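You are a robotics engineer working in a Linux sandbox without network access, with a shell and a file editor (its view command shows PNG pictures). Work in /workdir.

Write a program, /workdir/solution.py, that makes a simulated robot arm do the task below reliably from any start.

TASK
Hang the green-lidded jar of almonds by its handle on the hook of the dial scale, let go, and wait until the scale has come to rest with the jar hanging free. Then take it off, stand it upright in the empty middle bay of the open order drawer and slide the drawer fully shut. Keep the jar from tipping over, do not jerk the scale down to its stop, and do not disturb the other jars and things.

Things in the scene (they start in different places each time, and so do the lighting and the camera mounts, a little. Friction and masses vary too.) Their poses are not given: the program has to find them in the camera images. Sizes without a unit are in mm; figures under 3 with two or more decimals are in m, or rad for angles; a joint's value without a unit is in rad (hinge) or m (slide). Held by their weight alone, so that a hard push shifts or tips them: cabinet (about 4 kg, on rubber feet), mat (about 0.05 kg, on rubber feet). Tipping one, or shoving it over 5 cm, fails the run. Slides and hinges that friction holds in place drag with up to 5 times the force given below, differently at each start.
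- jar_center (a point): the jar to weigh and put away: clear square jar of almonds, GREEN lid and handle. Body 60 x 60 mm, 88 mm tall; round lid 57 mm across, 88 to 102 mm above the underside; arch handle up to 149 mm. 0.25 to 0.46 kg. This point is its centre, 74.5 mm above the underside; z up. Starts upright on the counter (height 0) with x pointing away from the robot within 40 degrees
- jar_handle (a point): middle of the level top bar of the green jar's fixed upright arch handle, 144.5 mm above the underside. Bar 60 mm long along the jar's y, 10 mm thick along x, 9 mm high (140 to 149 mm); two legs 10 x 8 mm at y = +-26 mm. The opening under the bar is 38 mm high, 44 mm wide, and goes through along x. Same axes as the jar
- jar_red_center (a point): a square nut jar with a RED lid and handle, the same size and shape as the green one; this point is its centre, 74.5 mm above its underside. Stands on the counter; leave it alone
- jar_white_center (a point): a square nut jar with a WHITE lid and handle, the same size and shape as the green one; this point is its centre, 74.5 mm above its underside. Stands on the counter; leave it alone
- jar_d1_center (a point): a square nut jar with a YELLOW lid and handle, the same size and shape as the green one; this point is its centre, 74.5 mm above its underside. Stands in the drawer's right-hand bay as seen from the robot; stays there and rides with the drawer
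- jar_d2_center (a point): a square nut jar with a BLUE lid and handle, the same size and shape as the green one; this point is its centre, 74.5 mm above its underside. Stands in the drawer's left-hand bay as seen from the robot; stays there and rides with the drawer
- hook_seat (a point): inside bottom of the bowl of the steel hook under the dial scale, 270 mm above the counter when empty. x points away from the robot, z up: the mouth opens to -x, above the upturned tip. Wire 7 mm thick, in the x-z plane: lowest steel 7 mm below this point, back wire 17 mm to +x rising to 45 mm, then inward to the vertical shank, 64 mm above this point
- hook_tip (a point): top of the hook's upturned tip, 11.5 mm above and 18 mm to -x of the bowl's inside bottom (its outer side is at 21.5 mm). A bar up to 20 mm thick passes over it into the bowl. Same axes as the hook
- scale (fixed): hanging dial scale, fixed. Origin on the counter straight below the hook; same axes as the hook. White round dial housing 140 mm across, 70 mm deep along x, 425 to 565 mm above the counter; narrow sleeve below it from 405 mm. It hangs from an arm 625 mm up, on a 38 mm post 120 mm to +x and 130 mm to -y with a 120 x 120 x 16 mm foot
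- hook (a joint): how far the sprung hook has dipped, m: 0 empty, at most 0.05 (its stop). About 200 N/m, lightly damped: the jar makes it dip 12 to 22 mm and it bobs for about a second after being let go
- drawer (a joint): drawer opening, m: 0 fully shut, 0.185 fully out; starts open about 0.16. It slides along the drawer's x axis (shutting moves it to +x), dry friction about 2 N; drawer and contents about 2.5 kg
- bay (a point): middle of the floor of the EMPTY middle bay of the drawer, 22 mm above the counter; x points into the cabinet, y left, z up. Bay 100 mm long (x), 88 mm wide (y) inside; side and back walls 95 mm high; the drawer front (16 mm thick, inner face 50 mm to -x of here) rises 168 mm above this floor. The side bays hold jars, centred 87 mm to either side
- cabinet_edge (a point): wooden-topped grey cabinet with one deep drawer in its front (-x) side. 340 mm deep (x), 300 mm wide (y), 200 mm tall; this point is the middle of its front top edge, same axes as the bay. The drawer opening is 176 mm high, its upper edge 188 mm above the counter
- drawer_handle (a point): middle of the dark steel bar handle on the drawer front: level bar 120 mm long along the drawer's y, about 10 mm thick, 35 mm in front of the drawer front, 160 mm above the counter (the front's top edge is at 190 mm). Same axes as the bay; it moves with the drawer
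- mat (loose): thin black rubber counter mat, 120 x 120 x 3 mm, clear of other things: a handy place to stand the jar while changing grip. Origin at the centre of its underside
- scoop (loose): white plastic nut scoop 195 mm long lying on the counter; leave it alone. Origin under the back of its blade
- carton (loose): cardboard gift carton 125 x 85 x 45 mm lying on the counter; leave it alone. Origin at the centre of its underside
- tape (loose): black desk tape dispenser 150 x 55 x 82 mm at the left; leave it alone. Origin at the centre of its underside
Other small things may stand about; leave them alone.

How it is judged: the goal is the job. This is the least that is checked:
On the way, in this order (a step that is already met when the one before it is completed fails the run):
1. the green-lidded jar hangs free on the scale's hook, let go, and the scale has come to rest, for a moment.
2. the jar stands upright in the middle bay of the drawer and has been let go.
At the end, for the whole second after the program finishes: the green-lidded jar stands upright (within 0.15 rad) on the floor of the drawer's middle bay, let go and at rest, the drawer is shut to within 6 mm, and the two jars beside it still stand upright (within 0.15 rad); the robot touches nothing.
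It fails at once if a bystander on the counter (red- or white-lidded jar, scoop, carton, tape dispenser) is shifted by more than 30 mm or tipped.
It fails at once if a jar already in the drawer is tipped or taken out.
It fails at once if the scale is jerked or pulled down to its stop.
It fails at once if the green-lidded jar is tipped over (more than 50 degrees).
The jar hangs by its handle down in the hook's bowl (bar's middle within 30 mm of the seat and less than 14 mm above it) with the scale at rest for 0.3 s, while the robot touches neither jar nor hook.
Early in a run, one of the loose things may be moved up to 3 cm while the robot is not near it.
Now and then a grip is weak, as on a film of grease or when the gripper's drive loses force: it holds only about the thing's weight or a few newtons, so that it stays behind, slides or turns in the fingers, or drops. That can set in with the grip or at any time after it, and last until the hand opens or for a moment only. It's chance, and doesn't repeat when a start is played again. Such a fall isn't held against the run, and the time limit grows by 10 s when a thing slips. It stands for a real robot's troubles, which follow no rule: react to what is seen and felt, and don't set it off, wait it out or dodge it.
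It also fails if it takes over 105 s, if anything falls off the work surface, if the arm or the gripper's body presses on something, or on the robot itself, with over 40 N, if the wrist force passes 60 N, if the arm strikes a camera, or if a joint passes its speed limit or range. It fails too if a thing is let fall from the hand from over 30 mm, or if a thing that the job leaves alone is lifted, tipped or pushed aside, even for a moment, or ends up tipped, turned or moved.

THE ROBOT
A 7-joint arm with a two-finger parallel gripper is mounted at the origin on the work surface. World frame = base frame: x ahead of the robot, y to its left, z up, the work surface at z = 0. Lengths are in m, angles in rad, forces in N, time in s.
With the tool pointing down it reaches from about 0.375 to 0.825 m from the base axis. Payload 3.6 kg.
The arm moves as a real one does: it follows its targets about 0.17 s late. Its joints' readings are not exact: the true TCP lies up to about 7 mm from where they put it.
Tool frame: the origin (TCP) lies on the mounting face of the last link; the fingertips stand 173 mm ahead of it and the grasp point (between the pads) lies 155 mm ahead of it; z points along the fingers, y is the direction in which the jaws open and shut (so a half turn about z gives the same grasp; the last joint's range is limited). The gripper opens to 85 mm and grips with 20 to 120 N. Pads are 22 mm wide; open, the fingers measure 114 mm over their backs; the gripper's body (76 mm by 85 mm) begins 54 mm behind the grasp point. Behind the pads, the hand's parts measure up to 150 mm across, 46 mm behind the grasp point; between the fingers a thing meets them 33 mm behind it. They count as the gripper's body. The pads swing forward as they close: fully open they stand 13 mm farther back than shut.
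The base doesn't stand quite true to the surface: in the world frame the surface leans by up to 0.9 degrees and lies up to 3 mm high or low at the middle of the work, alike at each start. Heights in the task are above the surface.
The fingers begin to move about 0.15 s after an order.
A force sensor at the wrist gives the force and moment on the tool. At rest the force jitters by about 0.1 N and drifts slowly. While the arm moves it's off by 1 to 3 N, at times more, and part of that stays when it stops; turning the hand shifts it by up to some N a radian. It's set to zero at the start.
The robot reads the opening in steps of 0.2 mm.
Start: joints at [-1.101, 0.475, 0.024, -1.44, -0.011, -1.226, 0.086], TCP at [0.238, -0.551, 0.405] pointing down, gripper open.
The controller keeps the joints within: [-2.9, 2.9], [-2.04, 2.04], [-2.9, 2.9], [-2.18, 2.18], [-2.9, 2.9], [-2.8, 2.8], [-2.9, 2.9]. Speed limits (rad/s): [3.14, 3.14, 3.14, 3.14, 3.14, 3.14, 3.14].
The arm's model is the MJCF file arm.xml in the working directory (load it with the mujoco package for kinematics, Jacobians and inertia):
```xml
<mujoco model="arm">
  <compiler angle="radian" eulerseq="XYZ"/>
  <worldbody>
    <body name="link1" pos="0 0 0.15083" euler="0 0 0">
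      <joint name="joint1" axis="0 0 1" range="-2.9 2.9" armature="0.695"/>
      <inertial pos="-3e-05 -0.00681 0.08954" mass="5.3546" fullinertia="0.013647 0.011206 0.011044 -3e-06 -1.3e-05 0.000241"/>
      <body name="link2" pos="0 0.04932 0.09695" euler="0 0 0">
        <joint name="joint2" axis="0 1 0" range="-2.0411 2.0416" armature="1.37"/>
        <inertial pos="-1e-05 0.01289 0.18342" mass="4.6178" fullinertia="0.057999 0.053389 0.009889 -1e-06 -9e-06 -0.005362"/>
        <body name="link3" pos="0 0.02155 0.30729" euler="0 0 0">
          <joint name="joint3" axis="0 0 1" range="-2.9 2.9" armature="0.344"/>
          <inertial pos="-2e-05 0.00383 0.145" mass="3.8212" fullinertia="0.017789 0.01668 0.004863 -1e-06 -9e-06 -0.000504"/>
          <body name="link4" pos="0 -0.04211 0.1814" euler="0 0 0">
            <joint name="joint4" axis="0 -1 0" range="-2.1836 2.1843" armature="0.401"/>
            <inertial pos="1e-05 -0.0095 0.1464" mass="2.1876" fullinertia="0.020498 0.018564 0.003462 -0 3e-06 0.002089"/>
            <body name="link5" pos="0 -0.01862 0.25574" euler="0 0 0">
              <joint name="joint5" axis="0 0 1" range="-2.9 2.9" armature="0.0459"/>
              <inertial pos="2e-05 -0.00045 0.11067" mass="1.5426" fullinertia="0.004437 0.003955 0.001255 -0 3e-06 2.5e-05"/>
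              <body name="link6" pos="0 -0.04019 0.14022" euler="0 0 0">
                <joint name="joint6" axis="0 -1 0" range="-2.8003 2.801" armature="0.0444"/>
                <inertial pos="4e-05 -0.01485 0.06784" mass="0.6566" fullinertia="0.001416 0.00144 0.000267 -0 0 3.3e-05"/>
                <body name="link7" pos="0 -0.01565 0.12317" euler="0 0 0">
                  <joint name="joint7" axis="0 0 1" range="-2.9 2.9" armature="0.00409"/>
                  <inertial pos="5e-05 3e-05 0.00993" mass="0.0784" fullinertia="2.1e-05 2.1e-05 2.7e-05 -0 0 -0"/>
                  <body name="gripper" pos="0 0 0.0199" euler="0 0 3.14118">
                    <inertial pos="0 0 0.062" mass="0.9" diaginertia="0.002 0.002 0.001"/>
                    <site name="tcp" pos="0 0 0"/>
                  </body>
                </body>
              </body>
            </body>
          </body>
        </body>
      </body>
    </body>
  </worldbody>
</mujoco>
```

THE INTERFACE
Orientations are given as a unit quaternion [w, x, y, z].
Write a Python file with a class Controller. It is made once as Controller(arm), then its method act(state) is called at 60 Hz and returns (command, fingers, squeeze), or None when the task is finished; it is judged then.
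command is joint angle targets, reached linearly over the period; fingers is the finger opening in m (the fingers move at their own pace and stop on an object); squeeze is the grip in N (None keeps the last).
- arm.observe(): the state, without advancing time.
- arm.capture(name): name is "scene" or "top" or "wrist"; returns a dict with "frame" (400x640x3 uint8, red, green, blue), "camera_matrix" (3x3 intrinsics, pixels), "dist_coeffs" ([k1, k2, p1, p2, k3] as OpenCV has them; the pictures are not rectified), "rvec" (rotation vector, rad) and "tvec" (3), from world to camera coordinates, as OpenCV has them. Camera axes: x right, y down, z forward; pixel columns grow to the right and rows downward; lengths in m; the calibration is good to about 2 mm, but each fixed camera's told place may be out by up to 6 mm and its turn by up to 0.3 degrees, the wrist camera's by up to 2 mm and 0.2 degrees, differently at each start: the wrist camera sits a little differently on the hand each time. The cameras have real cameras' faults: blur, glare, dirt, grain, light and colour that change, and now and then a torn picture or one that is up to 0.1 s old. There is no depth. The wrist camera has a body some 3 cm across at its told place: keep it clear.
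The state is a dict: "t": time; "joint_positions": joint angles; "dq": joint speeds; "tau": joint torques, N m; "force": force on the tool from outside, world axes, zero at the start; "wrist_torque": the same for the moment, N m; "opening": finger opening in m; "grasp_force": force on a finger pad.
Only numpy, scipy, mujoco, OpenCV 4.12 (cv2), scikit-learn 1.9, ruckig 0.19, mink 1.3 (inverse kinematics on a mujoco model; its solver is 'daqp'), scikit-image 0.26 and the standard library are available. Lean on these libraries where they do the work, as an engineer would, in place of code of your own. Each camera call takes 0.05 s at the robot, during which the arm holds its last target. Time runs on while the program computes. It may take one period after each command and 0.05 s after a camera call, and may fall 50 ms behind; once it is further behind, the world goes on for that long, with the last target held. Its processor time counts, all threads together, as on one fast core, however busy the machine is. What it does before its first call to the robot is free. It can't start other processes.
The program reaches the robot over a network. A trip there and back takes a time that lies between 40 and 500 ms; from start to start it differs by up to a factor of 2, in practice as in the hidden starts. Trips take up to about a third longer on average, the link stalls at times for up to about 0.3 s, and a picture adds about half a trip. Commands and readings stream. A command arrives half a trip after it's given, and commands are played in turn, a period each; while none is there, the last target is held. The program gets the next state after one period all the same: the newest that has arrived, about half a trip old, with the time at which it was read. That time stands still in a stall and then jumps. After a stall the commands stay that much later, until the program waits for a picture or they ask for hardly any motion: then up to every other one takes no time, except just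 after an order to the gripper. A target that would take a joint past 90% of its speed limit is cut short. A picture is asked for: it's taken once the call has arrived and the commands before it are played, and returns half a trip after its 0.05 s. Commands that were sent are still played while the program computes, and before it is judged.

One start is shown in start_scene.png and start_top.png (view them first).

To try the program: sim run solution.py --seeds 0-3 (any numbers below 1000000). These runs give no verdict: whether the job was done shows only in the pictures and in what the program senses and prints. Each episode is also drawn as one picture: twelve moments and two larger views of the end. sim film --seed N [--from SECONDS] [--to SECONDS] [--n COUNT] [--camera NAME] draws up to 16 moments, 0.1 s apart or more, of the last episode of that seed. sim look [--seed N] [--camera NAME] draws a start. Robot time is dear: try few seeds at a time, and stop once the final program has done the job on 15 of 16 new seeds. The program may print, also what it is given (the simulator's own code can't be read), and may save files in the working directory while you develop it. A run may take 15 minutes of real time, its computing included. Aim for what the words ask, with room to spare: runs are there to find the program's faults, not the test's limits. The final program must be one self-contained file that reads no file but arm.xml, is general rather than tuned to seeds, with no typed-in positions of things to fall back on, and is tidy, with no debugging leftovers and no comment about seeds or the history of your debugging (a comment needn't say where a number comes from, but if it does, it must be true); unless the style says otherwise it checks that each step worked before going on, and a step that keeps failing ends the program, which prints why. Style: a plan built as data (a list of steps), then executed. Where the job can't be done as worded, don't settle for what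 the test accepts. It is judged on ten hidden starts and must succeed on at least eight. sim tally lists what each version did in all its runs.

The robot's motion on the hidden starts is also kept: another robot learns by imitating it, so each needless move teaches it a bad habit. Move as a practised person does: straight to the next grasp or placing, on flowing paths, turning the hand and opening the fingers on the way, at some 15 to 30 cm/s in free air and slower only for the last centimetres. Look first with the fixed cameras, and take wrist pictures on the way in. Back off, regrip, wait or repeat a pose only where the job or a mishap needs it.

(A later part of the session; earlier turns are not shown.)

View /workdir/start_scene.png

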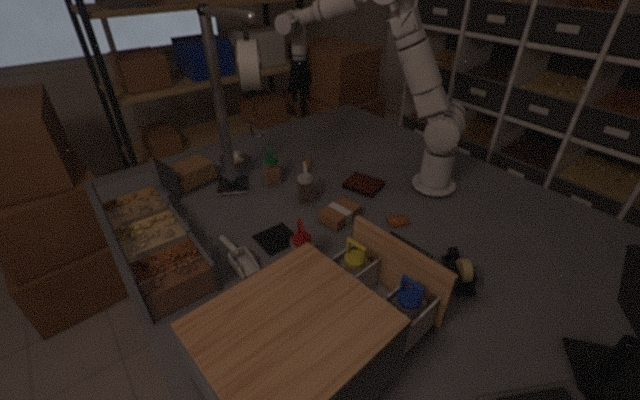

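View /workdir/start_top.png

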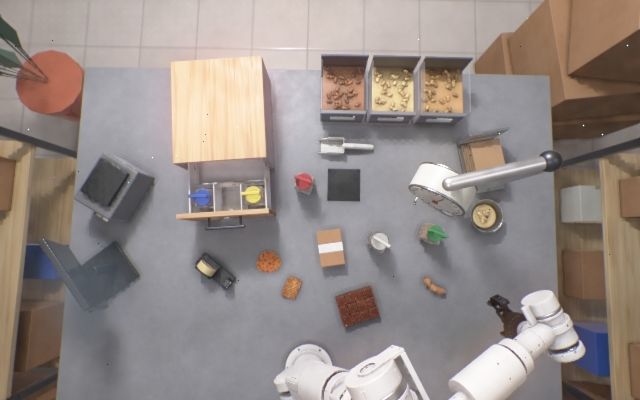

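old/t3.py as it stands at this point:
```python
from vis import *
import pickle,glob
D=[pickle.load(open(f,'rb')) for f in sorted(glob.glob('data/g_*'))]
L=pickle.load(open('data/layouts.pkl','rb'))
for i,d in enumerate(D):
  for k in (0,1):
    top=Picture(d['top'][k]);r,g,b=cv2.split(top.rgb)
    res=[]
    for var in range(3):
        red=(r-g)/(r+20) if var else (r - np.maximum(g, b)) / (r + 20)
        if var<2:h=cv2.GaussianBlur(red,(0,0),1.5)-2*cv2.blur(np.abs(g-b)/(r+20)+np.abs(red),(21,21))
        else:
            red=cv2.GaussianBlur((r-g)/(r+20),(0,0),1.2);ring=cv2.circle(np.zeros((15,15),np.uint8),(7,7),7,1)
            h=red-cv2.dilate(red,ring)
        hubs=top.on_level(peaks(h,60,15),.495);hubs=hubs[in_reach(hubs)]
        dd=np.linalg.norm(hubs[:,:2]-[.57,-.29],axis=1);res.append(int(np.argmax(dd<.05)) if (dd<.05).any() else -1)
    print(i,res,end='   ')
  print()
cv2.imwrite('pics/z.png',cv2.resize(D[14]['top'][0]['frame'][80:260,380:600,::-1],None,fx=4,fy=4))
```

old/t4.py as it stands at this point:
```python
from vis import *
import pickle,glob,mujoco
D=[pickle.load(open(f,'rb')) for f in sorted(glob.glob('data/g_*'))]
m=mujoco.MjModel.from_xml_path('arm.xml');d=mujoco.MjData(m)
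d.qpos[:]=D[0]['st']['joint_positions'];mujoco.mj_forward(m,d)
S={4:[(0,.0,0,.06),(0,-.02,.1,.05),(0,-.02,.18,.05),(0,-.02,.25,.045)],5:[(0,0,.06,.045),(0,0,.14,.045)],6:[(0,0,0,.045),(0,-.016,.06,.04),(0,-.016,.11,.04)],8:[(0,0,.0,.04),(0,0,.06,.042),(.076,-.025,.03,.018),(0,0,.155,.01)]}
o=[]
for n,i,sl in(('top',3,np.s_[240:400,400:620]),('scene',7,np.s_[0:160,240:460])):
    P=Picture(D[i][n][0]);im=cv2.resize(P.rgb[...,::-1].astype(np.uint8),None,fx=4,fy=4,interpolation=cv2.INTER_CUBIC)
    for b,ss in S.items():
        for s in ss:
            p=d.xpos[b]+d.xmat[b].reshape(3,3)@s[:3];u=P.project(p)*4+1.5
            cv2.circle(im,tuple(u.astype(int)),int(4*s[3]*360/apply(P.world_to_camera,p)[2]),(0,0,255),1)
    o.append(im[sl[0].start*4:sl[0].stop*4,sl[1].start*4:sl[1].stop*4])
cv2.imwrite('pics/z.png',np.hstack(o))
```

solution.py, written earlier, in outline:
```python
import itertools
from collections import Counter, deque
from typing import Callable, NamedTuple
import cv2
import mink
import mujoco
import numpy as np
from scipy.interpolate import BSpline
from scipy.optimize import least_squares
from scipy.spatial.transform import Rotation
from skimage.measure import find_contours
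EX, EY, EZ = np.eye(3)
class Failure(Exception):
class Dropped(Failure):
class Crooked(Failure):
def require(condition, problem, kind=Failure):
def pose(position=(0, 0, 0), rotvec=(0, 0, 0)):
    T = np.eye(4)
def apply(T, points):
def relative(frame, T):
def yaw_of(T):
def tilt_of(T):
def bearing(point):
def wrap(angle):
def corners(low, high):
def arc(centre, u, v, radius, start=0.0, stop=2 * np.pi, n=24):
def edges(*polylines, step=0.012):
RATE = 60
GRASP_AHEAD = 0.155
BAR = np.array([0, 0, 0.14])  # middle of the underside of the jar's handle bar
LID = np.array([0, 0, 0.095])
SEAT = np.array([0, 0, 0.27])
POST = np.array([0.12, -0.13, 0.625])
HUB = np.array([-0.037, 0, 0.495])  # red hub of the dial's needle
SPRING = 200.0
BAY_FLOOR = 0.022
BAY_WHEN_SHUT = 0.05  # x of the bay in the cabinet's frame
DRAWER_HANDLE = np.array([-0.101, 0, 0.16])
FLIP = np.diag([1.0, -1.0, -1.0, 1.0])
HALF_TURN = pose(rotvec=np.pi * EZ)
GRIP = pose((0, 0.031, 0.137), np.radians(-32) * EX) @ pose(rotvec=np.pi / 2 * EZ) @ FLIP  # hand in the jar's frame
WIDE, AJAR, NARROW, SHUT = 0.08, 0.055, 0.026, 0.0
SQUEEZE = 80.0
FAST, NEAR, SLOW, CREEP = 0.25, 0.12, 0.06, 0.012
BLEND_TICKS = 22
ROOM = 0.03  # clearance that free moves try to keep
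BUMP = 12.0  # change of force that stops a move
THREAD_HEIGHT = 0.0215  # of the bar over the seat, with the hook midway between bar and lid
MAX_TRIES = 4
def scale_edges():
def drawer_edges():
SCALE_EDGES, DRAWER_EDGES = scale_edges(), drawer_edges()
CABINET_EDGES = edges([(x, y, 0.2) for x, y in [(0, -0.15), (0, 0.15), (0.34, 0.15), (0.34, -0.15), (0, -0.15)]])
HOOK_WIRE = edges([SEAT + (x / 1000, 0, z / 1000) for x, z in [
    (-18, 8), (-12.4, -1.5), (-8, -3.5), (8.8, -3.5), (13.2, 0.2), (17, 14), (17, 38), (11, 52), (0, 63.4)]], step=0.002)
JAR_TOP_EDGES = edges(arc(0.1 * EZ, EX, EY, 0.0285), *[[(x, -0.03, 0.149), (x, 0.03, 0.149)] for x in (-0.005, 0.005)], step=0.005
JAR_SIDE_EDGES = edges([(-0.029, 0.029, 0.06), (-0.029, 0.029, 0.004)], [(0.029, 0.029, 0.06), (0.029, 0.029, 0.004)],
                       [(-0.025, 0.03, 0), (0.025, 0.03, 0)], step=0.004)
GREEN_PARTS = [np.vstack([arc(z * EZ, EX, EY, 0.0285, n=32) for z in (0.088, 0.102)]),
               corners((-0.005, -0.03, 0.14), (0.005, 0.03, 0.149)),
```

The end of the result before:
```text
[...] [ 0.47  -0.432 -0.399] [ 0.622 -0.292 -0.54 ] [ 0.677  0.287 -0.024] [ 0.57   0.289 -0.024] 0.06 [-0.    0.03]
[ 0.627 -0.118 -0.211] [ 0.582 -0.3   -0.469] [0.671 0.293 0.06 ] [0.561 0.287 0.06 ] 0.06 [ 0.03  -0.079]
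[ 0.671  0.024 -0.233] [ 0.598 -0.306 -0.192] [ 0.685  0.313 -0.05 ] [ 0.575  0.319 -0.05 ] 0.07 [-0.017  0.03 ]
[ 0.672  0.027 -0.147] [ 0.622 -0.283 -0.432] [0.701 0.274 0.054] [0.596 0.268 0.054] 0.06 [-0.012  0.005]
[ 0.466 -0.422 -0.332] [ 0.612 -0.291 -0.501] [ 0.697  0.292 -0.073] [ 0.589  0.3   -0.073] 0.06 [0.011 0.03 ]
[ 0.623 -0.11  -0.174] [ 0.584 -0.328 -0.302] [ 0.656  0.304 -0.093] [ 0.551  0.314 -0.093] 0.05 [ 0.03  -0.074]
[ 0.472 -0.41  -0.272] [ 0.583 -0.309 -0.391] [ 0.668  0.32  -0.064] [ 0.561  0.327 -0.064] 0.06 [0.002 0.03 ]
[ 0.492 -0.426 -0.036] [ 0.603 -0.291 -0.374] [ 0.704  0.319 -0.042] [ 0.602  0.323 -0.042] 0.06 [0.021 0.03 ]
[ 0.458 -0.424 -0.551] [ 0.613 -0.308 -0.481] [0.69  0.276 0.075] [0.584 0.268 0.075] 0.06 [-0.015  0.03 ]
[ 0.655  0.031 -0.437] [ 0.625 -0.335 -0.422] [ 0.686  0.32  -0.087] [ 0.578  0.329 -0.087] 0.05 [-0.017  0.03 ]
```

```bash
cd /workdir; sim run dev.py --seeds 0-2
```

```text
seed 0: ran (3.32 s, 0.16 s of it while the program computed)
  peaks (forces smoothed over 0.04 s; joint_speed as a share of its limit): {'wrist_N': 0.61, 'joint_speed': 0.0}
  printed:
      0.0 survey F [0. 0. 0.]
      0.0 pick_up F [-0.5 -0.2 -0.1]
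    Could not pick up the jar: there is no clear way for the arm.
      1.9 end data/r_215525233.pkl gap None
seed 1: stopped at 12.39 s: the arm or the gripper's body pressed on something with over 40 N (arm wrist1 on scale_c6) (12.39 s, 0.35 s of it while the program computed)
  peaks (forces smoothed over 0.04 s; joint_speed as a share of its limit): {'wrist_N': 4.91, 'joint_speed': 0.28}
  printed:
      0.0 survey F [0. 0. 0.]
      0.0 pick_up F [-0.3 -0.1 -0.1]
      2.0    free [-13.1 -37.5 -69.9] [-0.2 -0.   7.3] 0.77
      3.7    free [-23.6   3.8   0.7] [-0.  -0.   0.7] 1.00
      4.9    free [0.7 1.2 0.9] [-0.   0.   0.3] 0.98
      6.1 hang F [-1.4  0.3  0.5]
      8.2    held [-1.6  5.5  3.3] [-2.9  1.8 -1.5] 0.95 0.57 open 8.8 F [-0.8  0.6 -4.1]
      8.2    hook [11.2  2.8 -5.2] 0.45
     11.5 weigh F [-1.6  0.6 -0.7]
seed 2: ran (22.08 s, 0.38 s of it while the program computed)
  peaks (forces smoothed over 0.04 s; joint_speed as a share of its limit): {'wrist_N': 5.1, 'joint_speed': 0.24}
  printed:
      0.0 survey F [0. 0. 0.]
      0.0 pick_up F [-0.1 -0.1 -0.1]
      4.0    free [  3.7 -27.4 -69. ] [-0. -0.  2.] 0.95
      5.5    free [-0.9  2.7  3. ] [ 0.   0.  -2.6] 0.96
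      6.5 hang F [-0.4 -0.2  0.9]
      9.0    held [ 0.7  3.4 -0.7] [ 6.4 -1.4  1.4] 1.00 0.29 open 8.8 F [-1.2 -1.1 -3.6]
      9.0    hook [-4.5  6.9 -7.5] 0.35
     12.1 weigh F [ 0.2 -0.1 -0.3]
     13.3    free [ 2.5  0.  -6.9] [ 2.  -1.1  0.4] 0.99 seat [  1.5  -4.3 -22.5]
     13.6    free [ 2.2  0.3 -6.1] [ 8.8 -0.4  0.6] 0.97 seat [  1.3  -3.9 -21.8]
     13.9    free [ 2.5 -0.2 -6.5] [-0.3 -0.4  0.4] 1.00 seat [  1.6  -4.4 -22.1]
     14.2    free [ 2.5 -0.1 -6.7] [ 9.3 -0.7  0.8] 0.97 seat [  1.6  -4.4 -22.4]
     14.5    free [ 2.3  0.2 -6.9] [-0.8 -0.8 -0. ] 1.00 seat [  1.3  -4.1 -22.6]
     14.8    free [ 2.2  0.3 -7.1] [ 8.7 -0.6  0.5] 0.97 seat [  1.3  -4.  -22.8]
     15.1    free [ 2.5 -0.  -7.5] [ 0.4 -0.8  0.6] 1.00 seat [  1.6  -4.4 -23.2]
     15.4    free [ 2.3 -0.1 -7.8] [ 6.5 -0.9  0.5] 0.96 seat [  1.3  -4.5 -23.4]
     15.7    free [ 2.4 -0.  -7.4] [ 2.6 -0.7  0.5] 0.98 seat [  1.4  -4.4 -23.1]
     15.9    free [ 2.4 -0.1 -7.4] [ 3.7 -0.9  0.6] 0.98 seat [  1.5  -4.5 -23.1]
     16.2    free [ 2.3 -0.1 -7.2] [ 5.  -0.8  0.5] 0.98 seat [  1.4  -4.5 -22.9]
     16.5    free [ 2.7 -0.3 -7.2] [ 1.2 -0.5  1.1] 0.98 seat [  1.8  -4.7 -22.9]
     16.8    free [ 2.3 -0.4 -7.1] [ 7.6 -0.8  0.5] 0.96 seat [  1.4  -4.7 -22.7]
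     17.1    free [ 2.4 -0.2 -7.1] [ 0.3 -0.8  0.6] 1.00 seat [  1.5  -4.5 -22.8]
     17.4    free [ 2.3  0.1 -6.9] [ 7.7 -0.7  0.4] 0.97 seat [  1.3  -4.2 -22.6]
     17.7    free [ 2.5 -0.1 -7.2] [ 0.4 -0.7  0.3] 1.00 seat [  1.5  -4.4 -22.9]
     18.0    free [ 2.3  0.2 -7.3] [ 6.8 -0.9  0.5] 0.96 seat [  1.3  -4.2 -23. ]
     18.2    free [ 2.2  0.1 -7.4] [ 1.8 -0.9  0.3] 1.00 seat [  1.2  -4.2 -23. ]
     18.5    free [ 2.3 -0.2 -7.6] [ 4.8 -0.9  0.6] 0.98 seat [  1.4  -4.6 -23.3]
     18.8    free [ 2.2 -0.1 -7.3] [ 3.7 -0.9  0.4] 0.98 seat [  1.3  -4.4 -23. ]
    Could not let go and wait for the scale to rest: the scale does not come to rest.
     20.7 end data/r_215555651.pkl gap None
seed 0 drawn, picture: /workdir/pics/film_23_0.png
seed 1 drawn, picture: /workdir/pics/film_23_1.png
seed 2 drawn, picture: /workdir/pics/film_23_2.png
3 run
```

View /workdir/pics/film_23_1.png

```bash
cd /workdir; cat > t2.py <<'E'
import solution
solution.ROOM=.08
from solution import *
np.set_printoptions(precision=2,suppress=True,linewidth=200)
k=Kinematics();far=pose((2,0,0))
def room(S,T,q3):
    k.arrange(None,scale=S,cabinet=far,drawer=far);k.elbow_task.set_target(np.r_[0,0,q3,0,0,0,0]);q=np.array([-.6,.5,0,-1.4,0,-1.2,1.])
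    q=k.solve(T,q,60);k.data.qpos=q;mujoco.mj_kinematics(k.model,k.data);mujoco.mj_collision(k.model,k.data);c=k.data.contact
    return round(min([d for d,g in zip(c.dist,c.geom) if k.model.geom_bodyid[g].min()<8]+[.08])*1e3),q
for yaw in(-.18,-.55):
    S=pose((.6,-.3,0),yaw*EZ)
    for q3 in(-.9,-.6,-.3,0,.3,.6):
        r=[room(S,S@pose((0,0,.152),EZ*(np.pi+dy))@GRIP,q3) for dy in(0,-.1,-.2)];print(yaw,q3,[a for a,b in r],r[0][1])
print('slot A lifted')
for q3 in(-.9,-.6,-.3,0,.3,.6):
    S=pose((.61,-.28,0),-.45*EZ);print(q3,[room(S,pose((.66,.01,z),EZ*(np.pi-.2))@GRIP,q3)[0] for z in(0,.05,.1,.15)])
E
python t2.py
```

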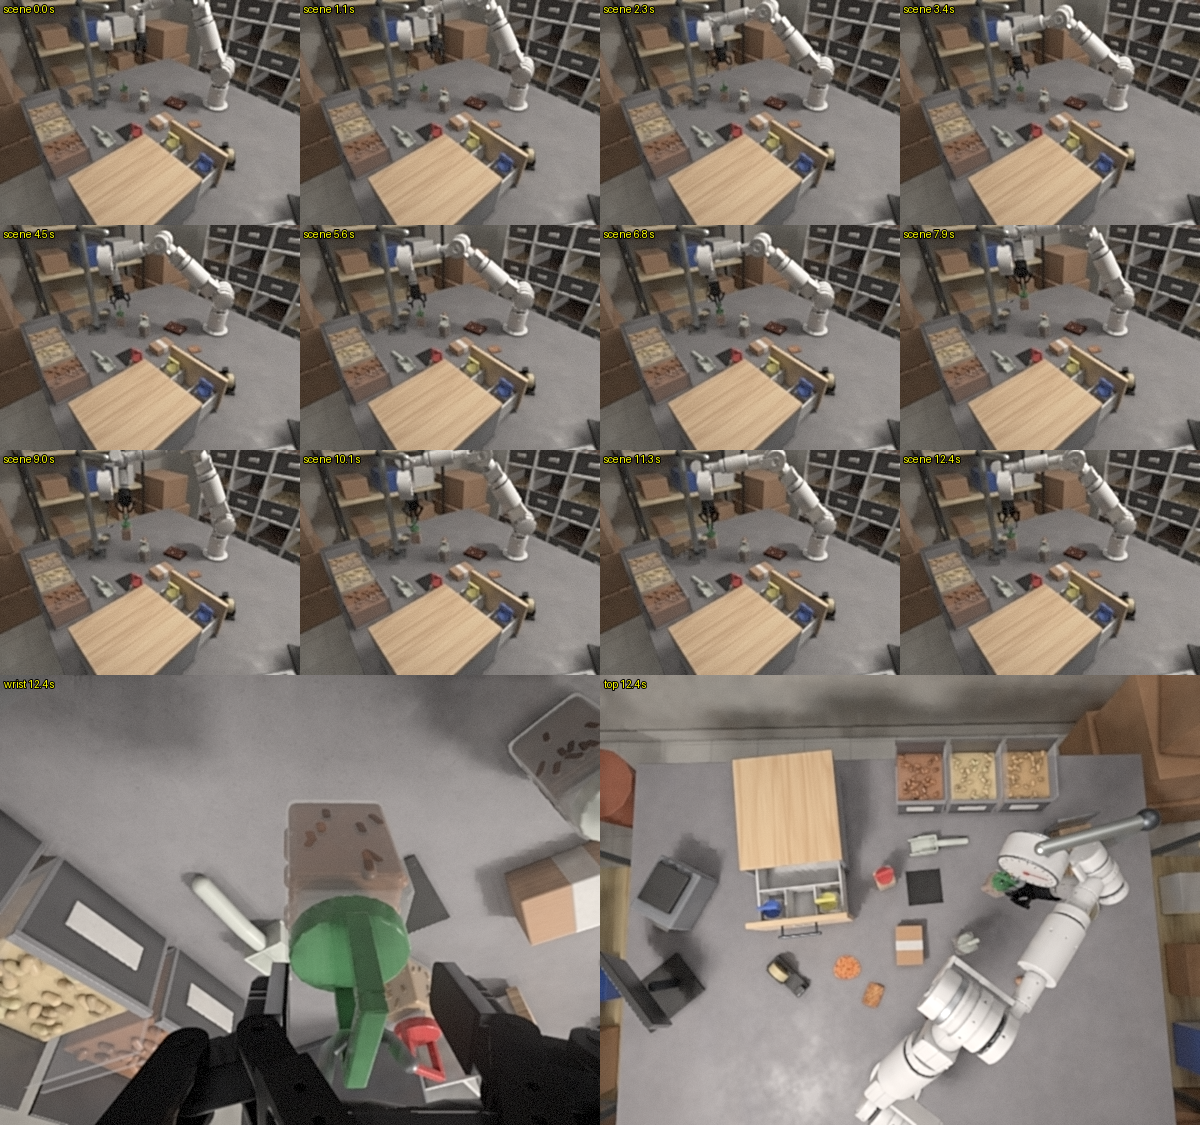

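```text
-0.18 -0.9 [-11, -1, 9] [-0.43  1.03 -0.9  -0.67  1.18 -2.01  0.92]
-0.18 -0.6 [-1, 12, 21] [-0.48  0.94 -0.6  -0.71  0.93 -1.92  0.98]
-0.18 -0.3 [5, 21, 26] [-0.55  0.86 -0.3  -0.76  0.71 -1.84  1.05]
-0.18 0 [14, 27, 26] [-0.66  0.8   0.   -0.82  0.5  -1.77  1.13]
-0.18 0.3 [17, 27, 26] [-0.78  0.76  0.3  -0.89  0.32 -1.72  1.22]
-0.18 0.6 [17, 27, 26] [-0.93  0.74  0.6  -0.96  0.15 -1.68  1.33]
-0.55 -0.9 [12, 27, 26] [-0.36  0.91 -0.9  -0.94  1.17 -1.79  1.12]
-0.55 -0.6 [17, 27, 26] [-0.44  0.8  -0.6  -0.98  0.94 -1.67  1.19]
-0.55 -0.3 [17, 27, 26] [-0.55  0.71 -0.3  -1.03  0.73 -1.58  1.27]
-0.55 0 [18, 27, 26] [-0.69  0.65  0.   -1.09  0.55 -1.5   1.36]
-0.55 0.3 [20, 27, 26] [-0.85  0.61  0.3  -1.16  0.39 -1.44  1.46]
-0.55 0.6 [24, 27, 26] [-1.02  0.6   0.6  -1.22  0.24 -1.39  1.57]
slot A lifted
-0.9 [29, -7, -16, 1]
-0.6 [29, -7, -15, 1]
-0.3 [29, -7, -15, 1]
0 [29, -7, -15, 1]
0.3 [30, -7, -15, 1]
0.6 [30, -7, -16, 1]
```

```bash
cd /workdir; cat > t3.py <<'E'
from solution import *
import pickle,glob
D=[pickle.load(open(f,'rb')) for f in sorted(glob.glob('data/g_*'))]
k=Kinematics()
def draw(c,q,sl,s,S=None):
    P=Picture(c);k.data.qpos=q;mujoco.mj_kinematics(k.model,k.data)
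    f=P.rgb[...,::-1];im=cv2.resize((255*(f/f.max())**(1.5 if f.mean()>110 else .7)).astype(np.uint8),None,fx=s,fy=s,interpolation=cv2.INTER_CUBIC)
    for n in('link4','link5','link6'):
        b=k.data.body(n);T=np.eye(4);T[:3,:3]=b.xmat.reshape(3,3);T[:3,3]=b.xpos
        for kind,r,a,e in ROBOT_SHAPES[n]:
            a,e=np.array(a),np.array(e);d=(e-a)/np.linalg.norm(e-a);u=np.cross(d,EX);v=np.cross(d,u)
            pts=np.vstack([arc(p,u,v,r) for p in(a,e)])
            cv2.polylines(im,[cv2.convexHull((P.project(apply(T,pts))*s+s/2).astype(np.int32))],True,(0,0,255))
    return im[sl[0]*s:sl[1]*s,sl[2]*s:sl[3]*s]
o=[draw(D[i]['top'][0],D[i]['st']['joint_positions'],(260,400,440,600),6) for i in(3,7)]
o2=[draw(D[7]['scene'][0],D[7]['st']['joint_positions'],(0,140,240,400),6)]
log,pics,_=pickle.load(open('data/e_0.pkl','rb'))
o2+=[draw(c,st['joint_positions'],(0,140,220,380),6) for n,c,st in pics if n=='scene']
cv2.imwrite('pics/z.png',np.vstack([np.hstack(o),np.hstack(o2)]))
L=pickle.load(open('data/r_215555651.pkl','rb'));ims=[]
for p in L['pics'][2:6]:
    P=Picture(p);j=Job(None);j.sense(p['st']);im=cv2.resize(p['frame'][...,::-1],None,fx=3,fy=3,interpolation=cv2.INTER_CUBIC)
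    if p['job']['held'] is not None:
        T=j.felt_hand@p['job']['held']
    else:T=j.free_jar(P,p['job']['jar'],.05 if p['step']=='weigh' else .002)
    for u in P.project(apply(T,JAR_SIDE_EDGES.mean(1))):cv2.circle(im,tuple((u*3+1.5).astype(int)),1,(0,0,255),-1)
    for q in GREEN_PARTS:cv2.polylines(im,[cv2.convexHull((P.project(apply(T,q))*3+1.5).astype(np.int32))],True,(255,255,0))
    ims.append(im[200:1200,860:1340])
cv2.imwrite('pics/z2.png',np.hstack(ims))
E
python t3.py
```

View /workdir/pics/z.png

View /workdir/pics/z2.png

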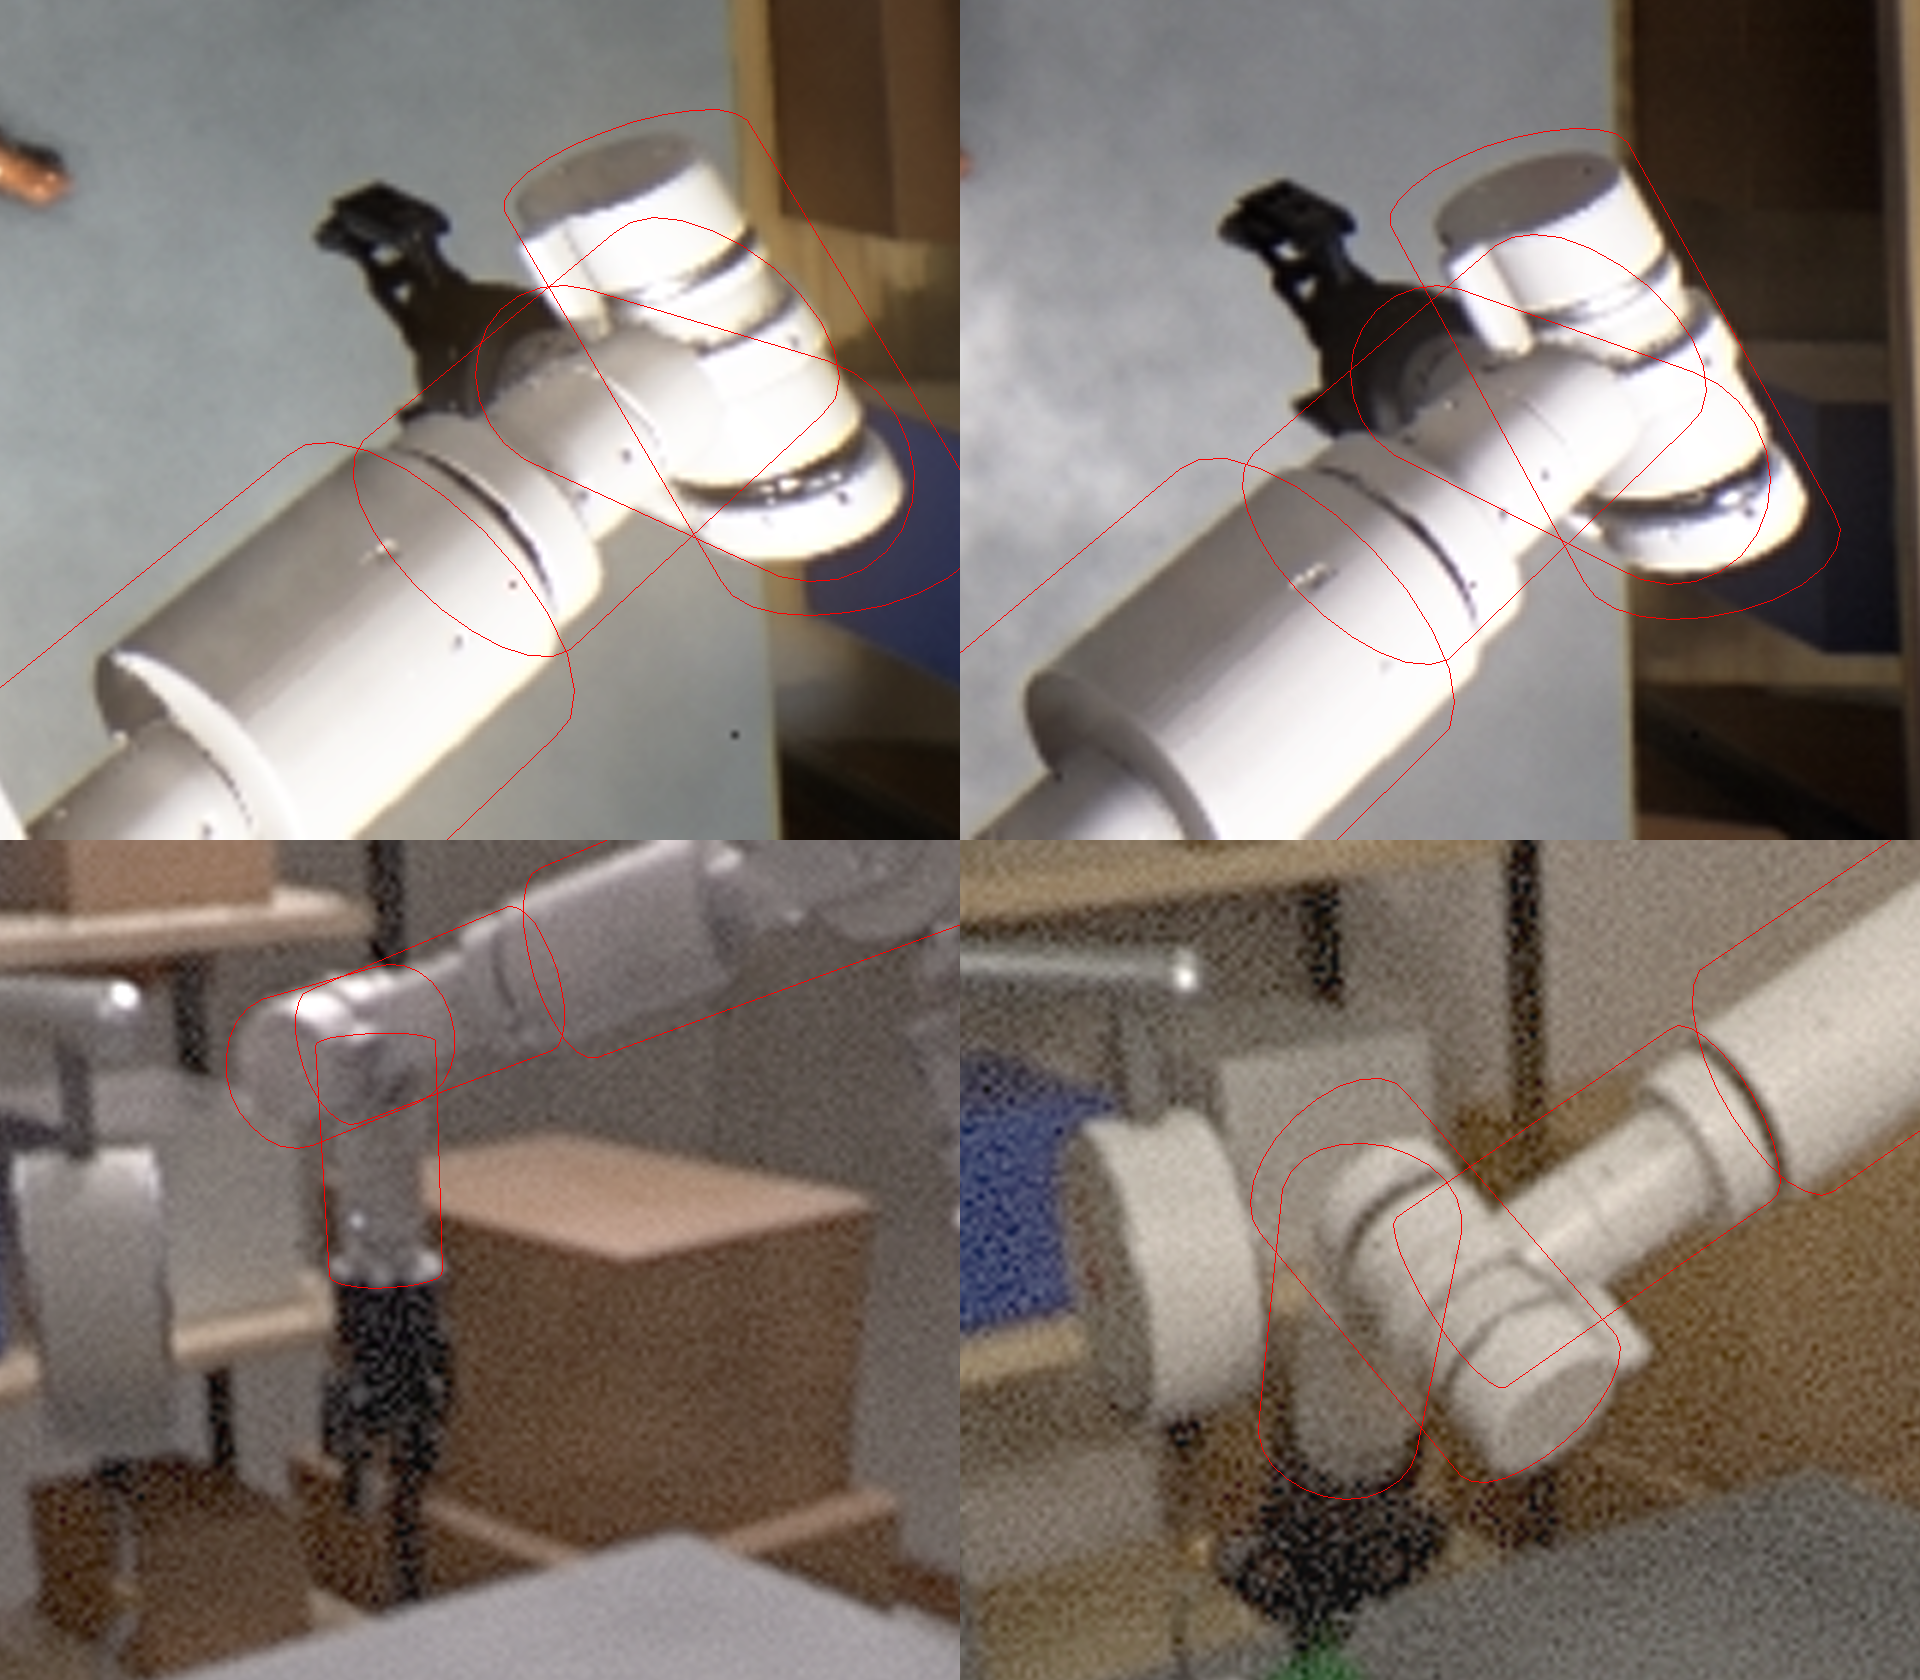

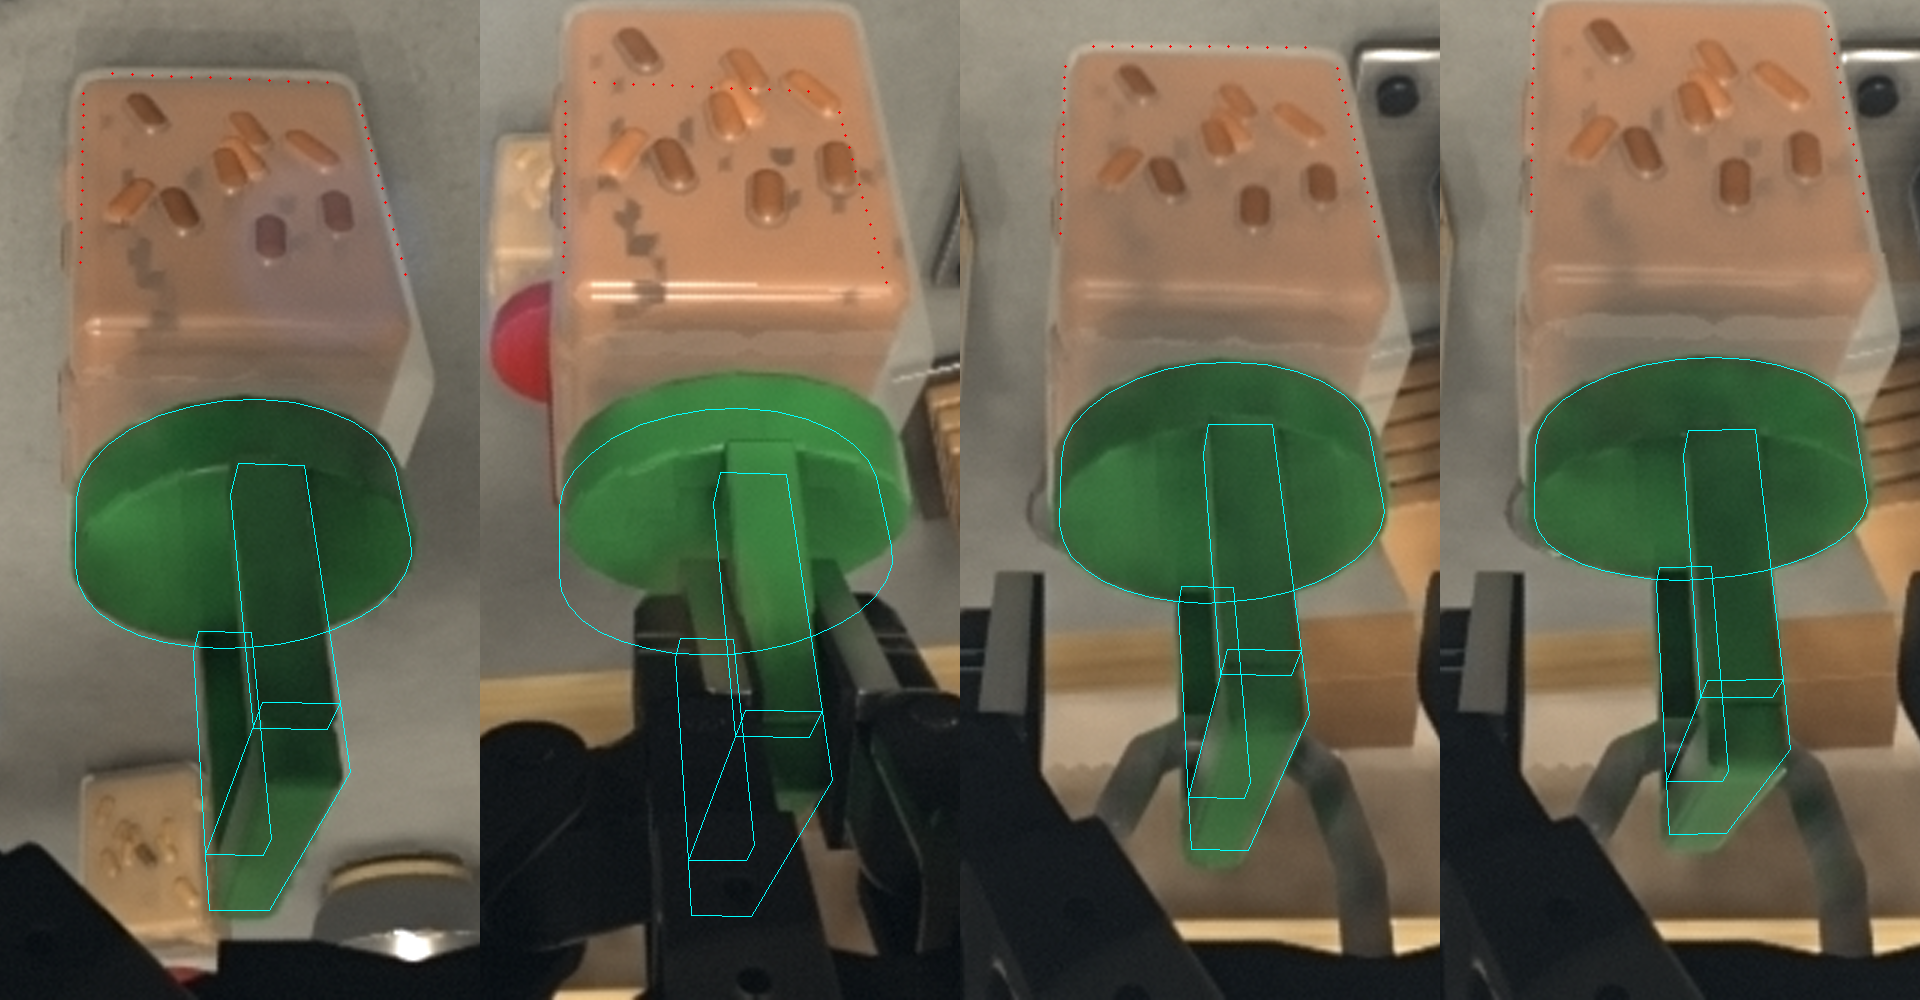

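```bash
cd /workdir; cat > plot.py <<'E'
import pickle,sys,cv2,numpy as np
L=pickle.load(open(sys.argv[1],'rb'));log=L['log']
t=np.array([l[0]['t'] for l in log]);t0,t1=(float(sys.argv[2]),float(sys.argv[3])) if len(sys.argv)>2 else (0,t[-1])
C=np.array([l[2] for l in log]);v=np.r_[0,np.linalg.norm(np.diff(C[:,:3],axis=0),axis=1)*60]
rows=[('force',np.array([l[0]['force'] for l in log])),('torque',np.array([l[0]['wrist_torque'] for l in log])),('grasp',np.array([[l[0]['grasp_force']] for l in log])),('open(<15)',np.array([[min(l[0]['opening']*1e3,15),min(l[1][1]*1e3,15)] for l in log])),('speed,z',np.c_[v,C[:,2]])]
im=np.full((200*len(rows),1800,3),255,np.uint8);m=(t>=t0)&(t<=t1);X=lambda t:60+(t-t0)/(t1-t0)*1730
for i,(n,y) in enumerate(rows):
    lo,hi=y[m].min(),y[m].max()+1e-6
    for s in np.arange(np.ceil(t0),t1):cv2.line(im,(int(X(s)),i*200),(int(X(s)),i*200+200),(225,225,225));cv2.putText(im,'%d'%s,(int(X(s)),995),0,.4,0)
    for j in range(y.shape[1]):cv2.polylines(im,[np.c_[X(t[m]),i*200+190-(y[m,j]-lo)/(hi-lo)*170].astype(np.int32)],False,[(0,0,255),(0,160,0),(255,0,0)][j])
    for s,yy in((n,100),('%.2f'%hi,25),('%.2f'%lo,190)):cv2.putText(im,s,(0,i*200+yy),0,.45,0)
for s,n in L['ev']:cv2.putText(im,n,(int(X(s)),12),0,.45,0)
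cv2.imwrite('pics/plot.png',im)
E
python plot.py data/r_215555651.pkl 5 14
cat > t4.py <<'E'
from solution import *
import pickle
np.set_printoptions(precision=2,suppress=True,linewidth=200)
L=pickle.load(open('data/r_215555651.pkl','rb'));p=L['pics'][3]
P=Picture(p);j=Job(None);j.sense(p['st']);j.held=p['job']['held'];h=j.felt_hand;T0=h@j.held
o=green_outline(P,h,j.opening,apply(T0,LID))
for r in range(0,15):
    T,a=fit_green(P,o,T0@pose(LID)@pose(rotvec=np.radians(r)*EX)@pose(-LID),np.array([.01,.02,.02,1e-5,1e-5,1e-5]));E=GRIP@relative(h,T)
    print(r,(apply(E,BAR)-BAR)*1e3,round(a,2),np.abs(P.distance_outside(GREEN_PARTS,T,o)).mean().round(2),P.edge_scores(JAR_SIDE_EDGES,T[None],1.),P.edge_scores(JAR_SIDE_EDGES[-12:],T[None],1.))
j.held_jar(P);T=h@j.held
im=cv2.resize(p['frame'][...,::-1],None,fx=4,fy=4,interpolation=cv2.INTER_CUBIC)
for u in np.vstack([o,P.project(apply(T,JAR_SIDE_EDGES.mean(1)))]):cv2.circle(im,tuple((u*4+2).astype(int)),1,(0,0,255),-1)
for q in GREEN_PARTS:cv2.polylines(im,[cv2.convexHull((P.project(apply(T,q))*4+2).astype(np.int32))],True,(255,255,0))
cv2.imwrite('pics/z.png',im[200:1400,1100:1900])
E
python t4.py
```

View /workdir/pics/plot.png

View /workdir/pics/z.png

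```text
0 [1.27 9.71 3.15] 0.94 0.85 [0.14] [0.02]
1 [1.28 8.77 2.67] 0.94 0.77 [0.15] [0.02]
2 [1.31 7.74 2.08] 0.95 0.69 [0.16] [0.01]
3 [1.33 6.74 1.51] 0.95 0.61 [0.18] [0.08]
4 [1.38 5.65 0.82] 0.96 0.53 [0.19] [0.11]
5 [1.44 4.56 0.1 ] 0.98 0.46 [0.21] [0.19]
6 [ 1.45  3.61 -0.49] 1.0 0.39 [0.26] [0.3]
7 [ 1.42  2.82 -0.96] 1.0 0.34 [0.27] [0.31]
8 [ 1.31  2.29 -1.19] 1.0 0.34 [0.24] [0.32]
9 [ 1.14  1.96 -1.26] 1.0 0.39 [0.16] [0.25]
10 [ 0.97  1.62 -1.38] 1.0 0.49 [0.06] [0.01]
11 [ 0.88  1.   -1.78] 0.98 0.62 [0.04] [-0.]
12 [ 0.9   0.06 -2.51] 0.91 0.76 [0.04] [-0.01]
13 [ 1.08 -1.37 -3.73] 0.85 0.9 [0.03] [-0.]
14 [ 1.13 -2.34 -4.55] 0.83 1.06 [0.03] [-0.]
```

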